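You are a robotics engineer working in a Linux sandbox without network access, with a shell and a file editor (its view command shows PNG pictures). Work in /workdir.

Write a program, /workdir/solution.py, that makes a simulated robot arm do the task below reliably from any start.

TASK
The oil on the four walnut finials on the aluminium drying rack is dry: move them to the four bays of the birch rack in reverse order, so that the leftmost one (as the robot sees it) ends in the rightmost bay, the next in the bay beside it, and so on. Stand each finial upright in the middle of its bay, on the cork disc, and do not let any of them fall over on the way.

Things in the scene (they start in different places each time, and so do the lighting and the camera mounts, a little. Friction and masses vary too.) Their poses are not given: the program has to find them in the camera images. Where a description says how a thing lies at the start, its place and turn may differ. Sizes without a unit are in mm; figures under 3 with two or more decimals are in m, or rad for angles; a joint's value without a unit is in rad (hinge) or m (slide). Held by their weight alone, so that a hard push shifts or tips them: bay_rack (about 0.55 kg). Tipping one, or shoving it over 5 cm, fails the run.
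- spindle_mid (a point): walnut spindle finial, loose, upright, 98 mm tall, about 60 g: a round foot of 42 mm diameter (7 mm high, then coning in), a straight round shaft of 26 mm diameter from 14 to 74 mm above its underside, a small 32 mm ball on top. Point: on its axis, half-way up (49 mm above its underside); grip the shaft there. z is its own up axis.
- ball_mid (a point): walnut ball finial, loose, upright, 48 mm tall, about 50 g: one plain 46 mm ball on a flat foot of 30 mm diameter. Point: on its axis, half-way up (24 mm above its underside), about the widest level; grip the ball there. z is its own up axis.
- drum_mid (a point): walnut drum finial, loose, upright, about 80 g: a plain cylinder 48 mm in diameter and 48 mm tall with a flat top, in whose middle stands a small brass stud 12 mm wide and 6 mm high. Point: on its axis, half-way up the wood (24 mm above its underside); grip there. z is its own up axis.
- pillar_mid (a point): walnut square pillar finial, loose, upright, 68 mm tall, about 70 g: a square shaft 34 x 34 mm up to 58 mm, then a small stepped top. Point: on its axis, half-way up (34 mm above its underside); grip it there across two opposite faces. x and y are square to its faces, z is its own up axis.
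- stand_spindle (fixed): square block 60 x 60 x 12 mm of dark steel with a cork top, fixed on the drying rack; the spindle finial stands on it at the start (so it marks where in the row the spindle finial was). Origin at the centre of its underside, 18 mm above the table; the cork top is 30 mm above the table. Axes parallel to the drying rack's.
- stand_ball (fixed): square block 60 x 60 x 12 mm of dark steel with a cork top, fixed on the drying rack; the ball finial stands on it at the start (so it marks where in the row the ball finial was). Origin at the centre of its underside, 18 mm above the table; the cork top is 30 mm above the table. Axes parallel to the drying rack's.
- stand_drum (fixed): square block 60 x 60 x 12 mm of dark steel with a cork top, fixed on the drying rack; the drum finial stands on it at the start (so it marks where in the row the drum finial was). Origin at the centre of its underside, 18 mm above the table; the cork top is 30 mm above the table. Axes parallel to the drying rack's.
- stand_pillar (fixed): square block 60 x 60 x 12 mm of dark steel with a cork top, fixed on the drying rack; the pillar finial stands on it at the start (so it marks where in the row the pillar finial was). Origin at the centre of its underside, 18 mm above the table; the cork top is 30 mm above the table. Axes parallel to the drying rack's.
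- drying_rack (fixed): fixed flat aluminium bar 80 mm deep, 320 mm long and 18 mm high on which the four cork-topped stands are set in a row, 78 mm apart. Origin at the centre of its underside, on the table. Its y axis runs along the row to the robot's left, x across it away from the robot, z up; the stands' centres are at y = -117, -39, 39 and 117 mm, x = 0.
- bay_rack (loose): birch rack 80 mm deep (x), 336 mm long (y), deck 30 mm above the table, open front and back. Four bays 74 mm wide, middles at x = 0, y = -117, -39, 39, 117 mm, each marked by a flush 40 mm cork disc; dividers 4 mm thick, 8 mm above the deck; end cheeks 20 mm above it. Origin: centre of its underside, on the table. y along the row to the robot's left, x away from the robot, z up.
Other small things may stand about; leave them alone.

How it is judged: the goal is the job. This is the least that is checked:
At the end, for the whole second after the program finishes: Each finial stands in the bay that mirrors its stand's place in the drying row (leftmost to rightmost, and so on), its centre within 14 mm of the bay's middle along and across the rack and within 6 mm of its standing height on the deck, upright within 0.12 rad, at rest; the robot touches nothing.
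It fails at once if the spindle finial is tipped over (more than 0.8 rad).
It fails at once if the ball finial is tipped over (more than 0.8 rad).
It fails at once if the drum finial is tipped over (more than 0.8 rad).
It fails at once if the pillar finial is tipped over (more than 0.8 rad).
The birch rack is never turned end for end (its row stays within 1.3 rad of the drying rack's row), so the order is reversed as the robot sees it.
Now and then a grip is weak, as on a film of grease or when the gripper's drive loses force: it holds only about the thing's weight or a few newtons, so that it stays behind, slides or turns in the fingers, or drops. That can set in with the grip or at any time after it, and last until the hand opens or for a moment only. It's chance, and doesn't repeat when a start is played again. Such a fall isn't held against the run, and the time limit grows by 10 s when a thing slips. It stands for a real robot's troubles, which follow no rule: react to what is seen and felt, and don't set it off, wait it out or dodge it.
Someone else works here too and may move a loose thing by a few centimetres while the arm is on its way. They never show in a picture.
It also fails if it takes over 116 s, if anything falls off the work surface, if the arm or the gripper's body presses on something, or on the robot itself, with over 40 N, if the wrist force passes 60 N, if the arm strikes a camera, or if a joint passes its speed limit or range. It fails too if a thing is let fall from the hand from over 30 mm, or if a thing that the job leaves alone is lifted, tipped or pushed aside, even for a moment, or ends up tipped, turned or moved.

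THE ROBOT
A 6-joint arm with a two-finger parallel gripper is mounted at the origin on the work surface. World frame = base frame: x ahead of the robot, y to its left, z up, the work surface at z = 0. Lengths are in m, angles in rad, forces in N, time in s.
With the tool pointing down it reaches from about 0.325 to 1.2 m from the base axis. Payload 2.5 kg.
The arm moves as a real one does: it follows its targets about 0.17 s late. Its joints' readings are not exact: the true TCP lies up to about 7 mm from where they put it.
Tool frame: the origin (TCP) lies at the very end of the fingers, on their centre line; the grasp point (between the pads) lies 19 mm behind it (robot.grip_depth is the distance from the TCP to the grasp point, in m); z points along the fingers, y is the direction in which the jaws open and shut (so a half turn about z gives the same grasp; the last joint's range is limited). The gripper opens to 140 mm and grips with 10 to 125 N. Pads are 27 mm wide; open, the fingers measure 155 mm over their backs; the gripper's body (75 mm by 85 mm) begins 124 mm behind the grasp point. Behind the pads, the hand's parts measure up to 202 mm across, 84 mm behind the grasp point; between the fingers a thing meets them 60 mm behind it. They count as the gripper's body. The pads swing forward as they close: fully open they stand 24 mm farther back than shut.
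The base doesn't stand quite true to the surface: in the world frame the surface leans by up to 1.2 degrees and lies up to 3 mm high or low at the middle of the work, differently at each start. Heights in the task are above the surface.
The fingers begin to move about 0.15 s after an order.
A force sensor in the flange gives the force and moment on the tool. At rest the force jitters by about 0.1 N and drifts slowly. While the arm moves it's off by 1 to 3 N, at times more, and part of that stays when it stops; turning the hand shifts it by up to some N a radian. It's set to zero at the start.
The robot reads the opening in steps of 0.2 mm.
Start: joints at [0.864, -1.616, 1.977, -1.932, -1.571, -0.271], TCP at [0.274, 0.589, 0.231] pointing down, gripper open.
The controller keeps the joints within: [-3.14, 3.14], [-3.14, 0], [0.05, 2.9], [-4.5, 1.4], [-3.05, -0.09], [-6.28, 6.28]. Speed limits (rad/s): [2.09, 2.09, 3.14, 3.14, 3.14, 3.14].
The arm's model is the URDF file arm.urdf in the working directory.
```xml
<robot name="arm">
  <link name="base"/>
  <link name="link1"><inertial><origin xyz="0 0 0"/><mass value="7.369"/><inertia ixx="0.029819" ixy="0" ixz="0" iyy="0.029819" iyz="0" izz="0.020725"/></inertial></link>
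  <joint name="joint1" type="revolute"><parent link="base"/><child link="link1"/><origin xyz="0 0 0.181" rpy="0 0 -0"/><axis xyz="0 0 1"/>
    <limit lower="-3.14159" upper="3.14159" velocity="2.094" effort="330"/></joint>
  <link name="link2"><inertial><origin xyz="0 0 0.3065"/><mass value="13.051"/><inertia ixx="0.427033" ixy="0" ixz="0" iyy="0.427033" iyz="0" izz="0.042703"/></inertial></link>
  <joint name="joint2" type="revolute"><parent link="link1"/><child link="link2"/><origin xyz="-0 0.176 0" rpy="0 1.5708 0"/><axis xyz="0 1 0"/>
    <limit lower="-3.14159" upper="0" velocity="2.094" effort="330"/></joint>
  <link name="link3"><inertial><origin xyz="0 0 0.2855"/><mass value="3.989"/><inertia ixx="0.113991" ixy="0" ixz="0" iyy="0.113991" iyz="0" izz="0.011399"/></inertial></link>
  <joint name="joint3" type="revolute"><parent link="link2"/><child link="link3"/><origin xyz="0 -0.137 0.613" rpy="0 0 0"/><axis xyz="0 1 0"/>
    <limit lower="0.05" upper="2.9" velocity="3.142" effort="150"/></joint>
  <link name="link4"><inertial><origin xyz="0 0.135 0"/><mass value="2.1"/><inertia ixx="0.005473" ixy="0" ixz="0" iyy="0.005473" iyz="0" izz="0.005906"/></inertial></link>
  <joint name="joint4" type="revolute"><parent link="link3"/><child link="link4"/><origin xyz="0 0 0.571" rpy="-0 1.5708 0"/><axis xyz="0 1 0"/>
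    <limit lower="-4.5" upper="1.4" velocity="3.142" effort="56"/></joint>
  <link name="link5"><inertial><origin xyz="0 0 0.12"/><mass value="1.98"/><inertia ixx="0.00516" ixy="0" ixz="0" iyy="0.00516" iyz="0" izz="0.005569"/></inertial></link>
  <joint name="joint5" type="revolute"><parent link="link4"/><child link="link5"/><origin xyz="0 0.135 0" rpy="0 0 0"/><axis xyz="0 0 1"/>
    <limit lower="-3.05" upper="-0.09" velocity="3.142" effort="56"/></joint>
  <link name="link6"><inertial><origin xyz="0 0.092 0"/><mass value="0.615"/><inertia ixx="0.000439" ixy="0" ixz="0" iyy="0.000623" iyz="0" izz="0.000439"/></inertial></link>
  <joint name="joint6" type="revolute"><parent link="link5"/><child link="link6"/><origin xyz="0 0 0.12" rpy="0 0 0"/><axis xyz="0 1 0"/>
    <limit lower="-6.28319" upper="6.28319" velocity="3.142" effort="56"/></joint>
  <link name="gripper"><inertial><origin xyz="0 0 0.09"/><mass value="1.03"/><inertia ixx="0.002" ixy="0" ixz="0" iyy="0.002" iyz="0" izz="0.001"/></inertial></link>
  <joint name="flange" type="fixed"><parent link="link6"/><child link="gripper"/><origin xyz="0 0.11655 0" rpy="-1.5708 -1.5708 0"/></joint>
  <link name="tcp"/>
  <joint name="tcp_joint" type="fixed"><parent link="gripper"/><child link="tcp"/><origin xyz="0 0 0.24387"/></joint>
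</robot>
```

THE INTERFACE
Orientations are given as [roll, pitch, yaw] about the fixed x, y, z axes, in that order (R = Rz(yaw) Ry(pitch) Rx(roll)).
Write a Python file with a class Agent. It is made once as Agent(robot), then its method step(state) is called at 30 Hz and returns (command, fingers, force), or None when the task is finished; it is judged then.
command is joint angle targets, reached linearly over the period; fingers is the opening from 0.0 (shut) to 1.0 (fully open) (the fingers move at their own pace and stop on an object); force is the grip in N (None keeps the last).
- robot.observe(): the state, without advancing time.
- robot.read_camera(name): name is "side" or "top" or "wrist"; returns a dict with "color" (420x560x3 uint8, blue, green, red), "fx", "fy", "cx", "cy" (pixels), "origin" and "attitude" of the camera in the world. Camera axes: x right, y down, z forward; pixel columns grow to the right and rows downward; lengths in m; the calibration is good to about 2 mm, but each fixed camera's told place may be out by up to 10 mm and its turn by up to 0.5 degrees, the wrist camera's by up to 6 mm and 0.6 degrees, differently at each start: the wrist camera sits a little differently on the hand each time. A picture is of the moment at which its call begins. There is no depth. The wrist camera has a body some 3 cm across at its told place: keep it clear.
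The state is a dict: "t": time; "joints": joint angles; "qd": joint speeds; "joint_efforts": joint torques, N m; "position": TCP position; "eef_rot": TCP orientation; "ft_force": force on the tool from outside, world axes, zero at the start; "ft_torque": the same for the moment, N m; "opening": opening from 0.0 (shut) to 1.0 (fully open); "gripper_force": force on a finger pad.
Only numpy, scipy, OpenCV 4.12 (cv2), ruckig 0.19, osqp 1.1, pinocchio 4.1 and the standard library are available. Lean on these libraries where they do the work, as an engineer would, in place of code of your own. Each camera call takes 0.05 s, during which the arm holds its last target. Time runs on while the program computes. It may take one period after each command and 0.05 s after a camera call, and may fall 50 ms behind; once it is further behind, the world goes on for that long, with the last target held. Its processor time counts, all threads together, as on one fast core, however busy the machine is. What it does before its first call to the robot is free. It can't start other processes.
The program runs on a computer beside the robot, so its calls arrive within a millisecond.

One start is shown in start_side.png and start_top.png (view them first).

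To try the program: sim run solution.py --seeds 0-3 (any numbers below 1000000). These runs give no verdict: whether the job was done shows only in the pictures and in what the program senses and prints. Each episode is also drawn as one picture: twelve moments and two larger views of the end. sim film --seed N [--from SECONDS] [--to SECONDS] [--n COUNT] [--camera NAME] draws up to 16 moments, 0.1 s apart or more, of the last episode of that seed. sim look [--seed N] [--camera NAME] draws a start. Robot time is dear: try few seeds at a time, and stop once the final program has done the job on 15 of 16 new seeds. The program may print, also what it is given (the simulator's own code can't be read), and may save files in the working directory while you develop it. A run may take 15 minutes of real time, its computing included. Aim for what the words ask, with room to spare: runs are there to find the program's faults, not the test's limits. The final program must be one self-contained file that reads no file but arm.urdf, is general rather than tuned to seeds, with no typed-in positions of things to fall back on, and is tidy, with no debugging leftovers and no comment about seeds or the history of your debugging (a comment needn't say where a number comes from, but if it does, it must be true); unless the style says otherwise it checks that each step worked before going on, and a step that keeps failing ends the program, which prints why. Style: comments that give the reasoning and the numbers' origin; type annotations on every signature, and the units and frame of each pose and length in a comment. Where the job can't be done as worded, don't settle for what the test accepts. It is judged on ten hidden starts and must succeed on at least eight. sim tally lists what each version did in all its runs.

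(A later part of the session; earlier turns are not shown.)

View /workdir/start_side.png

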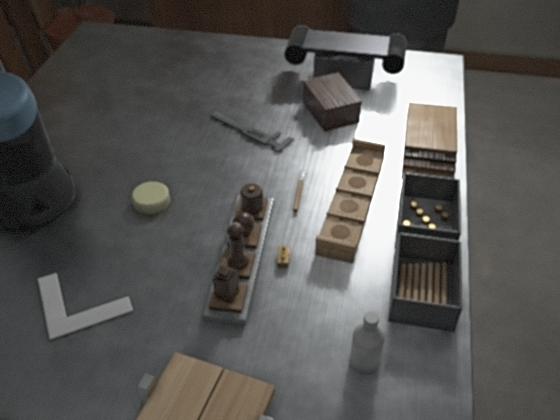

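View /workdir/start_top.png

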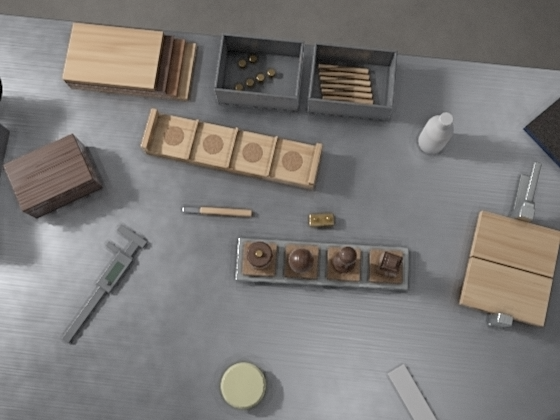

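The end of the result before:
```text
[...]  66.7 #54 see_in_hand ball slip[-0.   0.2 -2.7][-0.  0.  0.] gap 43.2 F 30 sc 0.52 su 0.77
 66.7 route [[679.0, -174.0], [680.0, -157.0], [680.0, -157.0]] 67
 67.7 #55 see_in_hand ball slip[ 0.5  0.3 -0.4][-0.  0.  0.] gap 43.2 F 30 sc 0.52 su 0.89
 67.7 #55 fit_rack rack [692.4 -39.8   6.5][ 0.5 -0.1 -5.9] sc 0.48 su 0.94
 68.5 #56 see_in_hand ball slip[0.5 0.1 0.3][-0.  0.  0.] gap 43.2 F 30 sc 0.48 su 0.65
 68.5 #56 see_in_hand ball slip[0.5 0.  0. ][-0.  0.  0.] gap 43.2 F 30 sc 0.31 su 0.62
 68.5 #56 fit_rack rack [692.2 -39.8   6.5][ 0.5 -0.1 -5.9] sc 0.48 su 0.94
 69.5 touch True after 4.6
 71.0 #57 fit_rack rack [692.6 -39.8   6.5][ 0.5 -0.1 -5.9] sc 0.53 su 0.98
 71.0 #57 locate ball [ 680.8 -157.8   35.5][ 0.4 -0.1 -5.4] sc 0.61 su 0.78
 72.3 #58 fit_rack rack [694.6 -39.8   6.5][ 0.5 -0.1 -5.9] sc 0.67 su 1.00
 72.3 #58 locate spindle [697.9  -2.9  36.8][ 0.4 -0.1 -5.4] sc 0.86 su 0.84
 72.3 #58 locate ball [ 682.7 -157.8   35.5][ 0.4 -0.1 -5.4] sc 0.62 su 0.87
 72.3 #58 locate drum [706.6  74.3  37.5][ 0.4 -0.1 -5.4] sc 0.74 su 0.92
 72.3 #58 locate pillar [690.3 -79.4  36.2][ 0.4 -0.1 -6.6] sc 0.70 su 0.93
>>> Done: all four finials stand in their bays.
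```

```bash
cd /workdir; python3 dev/ov.py -1 f 27 30 36 37 38 39; python3 -c "
import numpy as np,glob
np.set_printoptions(suppress=True,precision=3,linewidth=150)
t=np.load(sorted(glob.glob('data/r_*.npy'))[-1]);print(t[(t[:,0]>42.5)&(t[:,0]<50.5)][::3])"
```

View /workdir/pics/m.png

```text
[[42.517  0.533 -0.21   0.063  0.54   0.01   0.138  0.046 29.729]
 [42.617  0.533 -0.21   0.069  0.254 -0.258 -1.05   0.046 29.732]
 [42.717  0.533 -0.21   0.071 -0.143  0.433 -1.066  0.046 29.733]
 [42.867  0.533 -0.21   0.071 -0.135  0.232 -1.404  0.046 29.733]
 [42.967  0.533 -0.21   0.071 -0.163  0.135 -1.406  0.046 29.733]
 [43.067  0.533 -0.21   0.072 -0.332  0.177 -1.062  0.046 29.732]
 [43.167  0.533 -0.21   0.074 -0.024  0.271 -0.787  0.046 29.732]
 [43.267  0.533 -0.21   0.074  0.193  0.495 -1.562  0.046 29.732]
 [43.367  0.533 -0.21   0.074  0.035  0.158 -1.749  0.046 29.732]
 [43.467  0.534 -0.209  0.074  0.358  0.332 -0.275  0.046 29.732]
 [43.567  0.536 -0.203  0.074 -0.489 -1.08  -0.393  0.046 29.732]
 [43.667  0.541 -0.193  0.074 -0.266 -0.261 -1.017  0.047 13.127]
 [43.767  0.547 -0.178  0.074 -0.176  0.692 -0.015  0.046 36.383]
 [43.867  0.555 -0.161  0.074  0.345  0.054 -0.374  0.046 36.388]
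 [43.967  0.563 -0.143  0.074  1.078 -0.768 -1.733  0.046 36.389]
 [44.067  0.571 -0.124  0.074  0.499 -0.167 -0.818  0.046 36.39 ]
 [44.167  0.579 -0.106  0.074  1.302  0.473 -2.541  0.046 36.393]
 [44.267  0.587 -0.088  0.074 -0.077  0.957  0.132  0.046 36.396]
 [44.367  0.595 -0.069  0.074  0.123  0.992 -0.826  0.046 36.399]
 [44.467  0.603 -0.051  0.074  0.181  0.52  -1.503  0.046 36.403]
 [44.567  0.611 -0.033  0.074 -0.109  0.465 -0.996  0.046 36.406]
 [44.667  0.619 -0.014  0.074 -0.057  0.526 -2.055  0.046 36.41 ]
 [44.767  0.627  0.004  0.074  0.772 -0.157  0.061  0.046 36.413]
 [44.867  0.635  0.022  0.074 -0.516  1.446 -0.541  0.046 36.416]
 [44.967  0.642  0.039  0.074 -0.759  0.137 -1.864  0.046 36.417]
 [45.067  0.647  0.051  0.074  0.506  1.702 -1.498  0.046 36.418]
 [45.167  0.651  0.059  0.074  0.564  1.597 -0.762  0.046 36.419]
 [45.267  0.652  0.062  0.074 -0.508  0.416 -0.989  0.046 36.421]
 [45.367  0.652  0.063  0.074  0.035  0.709 -1.141  0.046 36.422]
 [45.467  0.652  0.063  0.074 -0.143  0.522 -1.291  0.046 36.423]
 [45.567  0.653  0.063  0.074  0.066 -0.029 -1.104  0.046 36.424]
 [45.667  0.658  0.063  0.074 -0.574 -0.106 -1.516  0.046 36.425]
 [45.767  0.667  0.062  0.074 -1.224  0.564 -1.318  0.046 36.425]
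 [45.867  0.68   0.061  0.074  0.142  0.336 -0.33   0.046 36.424]
 [45.967  0.691  0.059  0.074  1.003 -0.039 -0.415  0.046 36.425]
 [46.067  0.698  0.059  0.074  0.445  0.117 -0.76   0.046 36.425]
 [46.167  0.701  0.058  0.074  0.346  0.556 -0.674  0.046 36.425]
 [46.267  0.702  0.058  0.074  0.335  0.514 -1.479  0.046 36.426]
 [46.525  0.702  0.058  0.074  0.275  0.825 -1.45   0.046 36.425]
 [46.625  0.702  0.059  0.074 -0.156 -0.238 -1.708  0.046 36.425]
 [46.725  0.703  0.063  0.074 -0.57   0.11  -1.507  0.046 36.426]
 [46.825  0.705  0.069  0.074 -0.847  0.426 -1.115  0.046 36.426]
 [46.925  0.705  0.073  0.075  1.051  0.003 -1.219  0.046 36.426]
 [47.025  0.706  0.075  0.075  0.545  0.393 -1.088  0.046 36.426]
 [47.408  0.706  0.075  0.075 -0.121 -0.174 -1.342  0.046 36.428]
 [47.508  0.706  0.075  0.075 -0.321 -0.086 -0.994  0.046 36.427]
 [47.608  0.706  0.075  0.073 -0.302  0.433 -0.291  0.046 36.427]
 [47.708  0.706  0.076  0.068  0.295  0.152  0.605  0.046 36.427]
 [47.808  0.706  0.076  0.059  0.184  0.085 -0.97   0.046 36.429]
 [47.908  0.706  0.076  0.053  0.493  1.229 -1.514  0.046 36.429]
 [48.008  0.707  0.076  0.052 -6.409  0.005 26.231  0.046 38.746]
 [48.108  0.708  0.075  0.052 -7.146  0.115 28.947  0.046 38.979]
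 [48.208  0.708  0.075  0.052 -7.525  0.261 29.27   0.046 39.01 ]
 [48.308  0.708  0.075  0.052 -7.781  0.153 29.769  0.046 39.08 ]
 [48.408  0.708  0.075  0.052 -7.891  0.155 30.005  0.046 39.087]
 [48.508  0.708  0.075  0.052 -7.914  0.042 30.174  0.046 39.089]
 [48.608  0.708  0.075  0.052 -7.885  0.228 29.857  0.046 39.091]
 [48.708  0.708  0.075  0.052 -8.031  0.079 30.116  0.046 39.091]
 [48.808  0.708  0.075  0.052 -7.95   0.178 30.096  0.046 39.091]
 [49.067  0.708  0.075  0.052 -7.991  0.106 29.922  0.046 39.09 ]
 [49.167  0.708  0.075  0.052 -6.909  0.119 29.271  0.046 39.045]
 [49.267  0.708  0.076  0.052 -5.69  -0.459 27.47   0.046 38.891]
 [49.367  0.708  0.076  0.052 -5.212 -0.693 27.093  0.046 38.864]
 [49.467  0.708  0.076  0.052 -5.154 -0.701 27.087  0.046 38.858]
 [49.567  0.708  0.075  0.052 -5.057 -0.88  27.419  0.046 38.857]
 [49.667  0.708  0.076  0.052 -5.154 -0.55  27.131  0.046 38.856]
 [49.767  0.708  0.076  0.052 -5.169 -0.753 27.08   0.046 38.857]
 [49.867  0.708  0.075  0.052 -5.215 -0.566 27.197  0.046 38.856]
 [49.967  0.708  0.076  0.052 -5.254 -0.781 27.108  0.046 38.856]
 [50.067  0.708  0.075  0.052 -5.079 -0.834 27.208  0.046 38.856]
 [50.167  0.708  0.076  0.052 -5.153 -0.756 27.137  0.046 38.857]
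 [50.267  0.708  0.075  0.052 -6.785 -0.739 29.696  0.046 39.067]
 [50.367  0.708  0.075  0.052 -9.511 -0.174 36.46   0.046 39.663]
 [50.467  0.707  0.076  0.052  2.536  0.648  6.789  0.046 37.13 ]]
```

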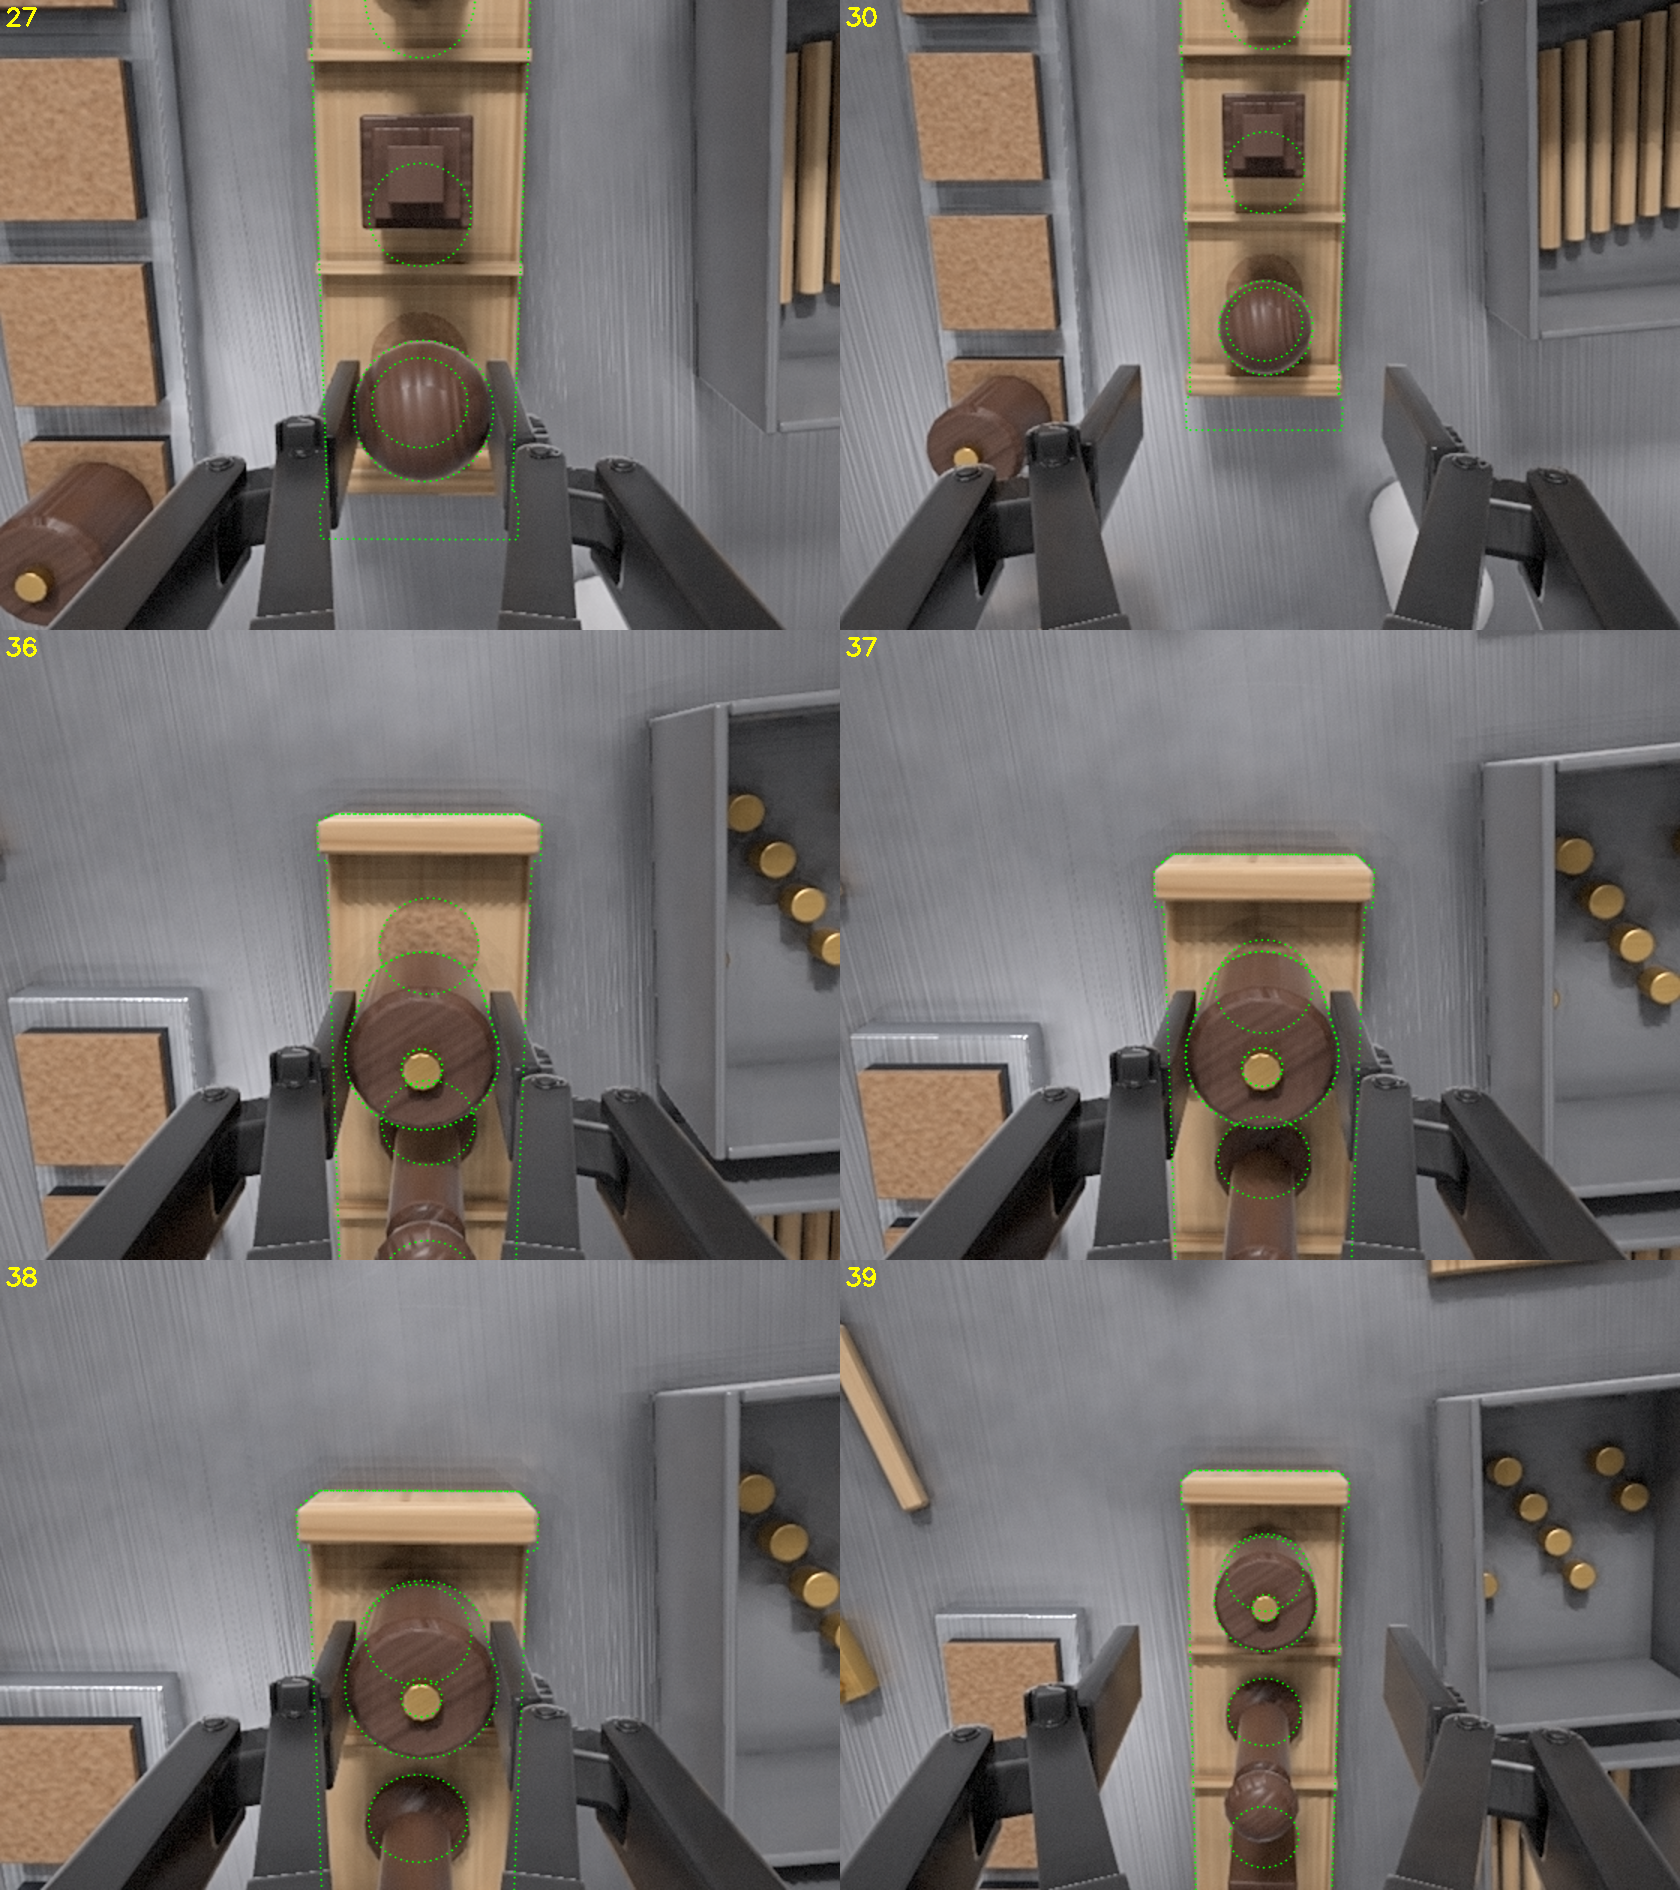

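```bash
cd /workdir; python3 dev/ov.py -1 34 35 36 37 17 18 19 20; python3 -c "
import numpy as np,glob
np.set_printoptions(suppress=True,precision=4,linewidth=150)
t=np.load(sorted(glob.glob('data/r_*.npy'))[-1]);print(t[(t[:,0]>43.45)&(t[:,0]<43.9)]);print(t[(t[:,0]>41.4)&(t[:,0]<42.2)]);print(t[(t[:,0]>47.8)&(t[:,0]<48.2)]);print(t[(t[:,0]>14.3)&(t[:,0]<15.3)])"
```

View /workdir/pics/m.png

```text
[[43.4667  0.5338 -0.2087  0.0742  0.3578  0.3323 -0.2754  0.0463 29.7316]
 [43.5     0.5344 -0.2074  0.0741 -0.3014 -0.8258 -0.7172  0.0463 29.7314]
 [43.5333  0.5352 -0.2056  0.0742 -0.6623 -0.5878 -0.1505  0.0463 29.7316]
 [43.5667  0.5362 -0.2033  0.0741 -0.4887 -1.0796 -0.3934  0.0463 29.7316]
 [43.6     0.5375 -0.2004  0.0741 -0.5951 -0.693  -1.0109  0.0463 29.9068]
 [43.6333  0.539  -0.197   0.0741  0.4665 -0.3749 -0.6901  0.0463 29.9078]
 [43.6667  0.5408 -0.1929  0.0741 -0.2656 -0.2607 -1.0169  0.0469 13.1272]
 [43.7     0.5428 -0.1883  0.0741 -0.6962 -0.0349  0.4894  0.0471  7.4131]
 [43.7333  0.5451 -0.1833  0.0741  0.0161  0.4883 -0.5447  0.0471  6.4349]
 [43.7667  0.5474 -0.1779  0.0741 -0.1757  0.6916 -0.0152  0.0459 36.3833]
 [43.8     0.5499 -0.1723  0.0741  1.1577  1.5574 -1.2097  0.0459 36.3866]
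 [43.8333  0.5525 -0.1665  0.0741  0.7668  0.6208 -1.9104  0.0459 36.387 ]
 [43.8667  0.555  -0.1606  0.0741  0.3447  0.0544 -0.3738  0.0459 36.3877]]
[[41.4167  0.533  -0.2103  0.042  -0.1746  0.2773 -0.3815  0.083   0.    ]
 [41.45    0.533  -0.2103  0.0418  0.1461  0.4109 -0.2754  0.083   0.    ]
 [41.4833  0.533  -0.2103  0.0416  0.5036  0.4481 -0.4418  0.083   0.    ]
 [41.5667  0.5331 -0.2103  0.0414  0.4431  0.1797 -0.2535  0.083   0.    ]
 [41.6     0.5331 -0.2104  0.0414  0.3992  0.593  -0.1115  0.083   0.    ]
 [41.6333  0.5331 -0.2104  0.0414  0.3976  0.223  -0.3815  0.083   0.    ]
 [41.6667  0.5331 -0.2104  0.0414  0.3087  0.3637 -0.1538  0.083   0.    ]
 [41.7     0.5331 -0.2104  0.0414  0.3436  0.4834 -0.262   0.0806  0.    ]
 [41.7333  0.5331 -0.2104  0.0414  0.3854  0.691  -0.2804  0.073   0.    ]
 [41.7667  0.5331 -0.2104  0.0414  0.0227  0.3004 -0.4456  0.0649  0.    ]
 [41.8     0.5331 -0.2104  0.0414  0.284   0.4559 -0.4824  0.0565  0.    ]
 [41.8333  0.5331 -0.2104  0.0414  0.5643  0.3974  0.1959  0.0481  0.4745]
 [41.8667  0.5333 -0.2105  0.0416  0.5151  0.2798  1.1645  0.0463 29.7908]
 [41.9     0.5333 -0.2105  0.0416  0.072   0.5739  2.6144  0.0463 29.9054]
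 [41.9333  0.5333 -0.2105  0.0416  0.0561  0.8349  2.5336  0.0463 29.8924]
 [41.9667  0.5333 -0.2105  0.0416  0.1077  0.737   2.3265  0.0463 29.892 ]
 [42.05    0.5333 -0.2105  0.0416  0.083   0.5982  2.3511  0.0463 29.892 ]
 [42.0833  0.5333 -0.2105  0.0416  0.1625  0.514   2.3632  0.0463 29.8924]
 [42.1167  0.5333 -0.2105  0.0416  0.3126  0.5747  1.8626  0.0463 29.8783]
 [42.15    0.5333 -0.2105  0.0416  0.5335  0.2533 -0.6507  0.0463 29.703 ]
 [42.1833  0.5331 -0.2104  0.0417  0.2917  0.7905 -1.6686  0.0463 29.7212]]
[[47.8083  0.706   0.0756  0.0594  0.1844  0.0847 -0.97    0.0459 36.429 ]
 [47.8417  0.706   0.0756  0.0569  0.215   0.4427 -0.7425  0.0459 36.4292]
 [47.875   0.7059  0.0757  0.0548  0.1     0.9103 -1.2695  0.0459 36.4293]
 [47.9083  0.7058  0.0757  0.0532  0.4928  1.2288 -1.5135  0.0459 36.4294]
 [47.9417  0.7059  0.0756  0.0521 -9.9956 -2.0404 25.4885  0.0459 38.8815]
 [47.975   0.7065  0.0756  0.052  -5.5284  0.0237 23.7978  0.0459 38.6245]
 [48.0083  0.707   0.0755  0.052  -6.4092  0.0047 26.231   0.0459 38.7457]
 [48.0417  0.7073  0.0755  0.052  -6.9032  0.1569 27.8562  0.0459 38.8784]
 [48.075   0.7074  0.0755  0.052  -7.1434  0.0062 28.3551  0.0459 38.9449]
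 [48.1083  0.7075  0.0755  0.0519 -7.1464  0.1146 28.9471  0.0459 38.9791]
 [48.1417  0.7076  0.0755  0.0519 -7.2561  0.1734 28.9058  0.0459 38.9963]
 [48.175   0.7077  0.0755  0.0519 -7.5685  0.0571 29.3354  0.0459 39.0053]]
[[14.325   0.6883 -0.08    0.0525  0.7081  1.1852 -0.9503  0.0333 29.3585]
 [14.3583  0.6883 -0.08    0.0523  0.4319  0.5061 -0.5642  0.0333 29.3586]
 [14.3917  0.6883 -0.08    0.052   0.552   0.4118 -0.4853  0.0333 29.3586]
 [14.425   0.6883 -0.0799  0.0517  0.7235  0.4999 -0.5791  0.0333 29.358 ]
 [14.4583  0.6883 -0.08    0.0515  0.4424  0.8712 -0.7055  0.0333 29.3583]
 [14.4917  0.6883 -0.0799  0.0512  0.8199  0.47   -0.4991  0.0333 29.3584]
 [14.525   0.6883 -0.0799  0.0509  0.1358  0.6637 -0.9063  0.0333 29.3587]
 [14.5583  0.6883 -0.0799  0.0506  0.3755  0.7793 -0.71    0.0333 29.3586]
 [14.5917  0.6884 -0.08    0.0505 -1.5856  1.7855  7.2795  0.0333 30.0759]
 [14.625   0.6886 -0.08    0.0505 -2.3913  1.7963 10.8426  0.0333 30.3685]
 [14.6583  0.6888 -0.0801  0.0504 -2.507   2.2107 13.0643  0.0333 30.6184]
 [14.6917  0.6888 -0.0801  0.0505 -1.2552  1.3858  7.8893  0.0333 30.2636]
 [14.725   0.6888 -0.0801  0.0505  1.3711  0.4268  2.9505  0.0333 29.7328]
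 [14.7583  0.6887 -0.0801  0.0506  1.16    0.4644  1.5506  0.0333 29.5829]
 [14.7917  0.6886 -0.0801  0.0505  0.069   0.3772  0.0529  0.0355  0.    ]
 [14.825   0.6885 -0.08    0.0505  0.1051  0.3706 -0.0896  0.0432  0.    ]
 [14.8583  0.6884 -0.08    0.0505  0.0965  0.657   0.0678  0.0514  0.    ]
 [14.8917  0.6884 -0.08    0.0505  0.1914  0.6849  0.0926  0.0598  0.    ]
 [14.925   0.6884 -0.08    0.0505  0.1723  0.4777  0.0143  0.0677  0.    ]
 [14.9583  0.6884 -0.08    0.0505  0.2027  0.5293  0.0399  0.0698  0.    ]
 [14.9917  0.6884 -0.08    0.0505  0.2425  0.4556  0.0809  0.07    0.    ]
 [15.025   0.6884 -0.08    0.0505  0.2091  0.5805 -0.0911  0.07    0.    ]
 [15.0583  0.6884 -0.08    0.0505  0.2214  0.5696  0.0447  0.07    0.    ]
 [15.0917  0.6884 -0.08    0.0506 -0.2845  0.7676 -0.075   0.07    0.    ]
 [15.125   0.6883 -0.0799  0.0508 -0.0175  0.6184 -0.1218  0.07    0.    ]
 [15.1583  0.6883 -0.0799  0.0513 -0.1728  0.9094 -0.5509  0.07    0.    ]
 [15.1917  0.6882 -0.0799  0.0522 -0.0295  1.0278 -1.0162  0.07    0.    ]
 [15.225   0.6882 -0.0799  0.0535  0.7849  0.7555 -0.8615  0.07    0.    ]
 [15.2583  0.6881 -0.0799  0.0554 -0.4763  0.8899 -1.6136  0.07    0.    ]
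 [15.2917  0.6881 -0.0799  0.0579 -0.1213  0.6985 -0.7513  0.07    0.    ]]
```

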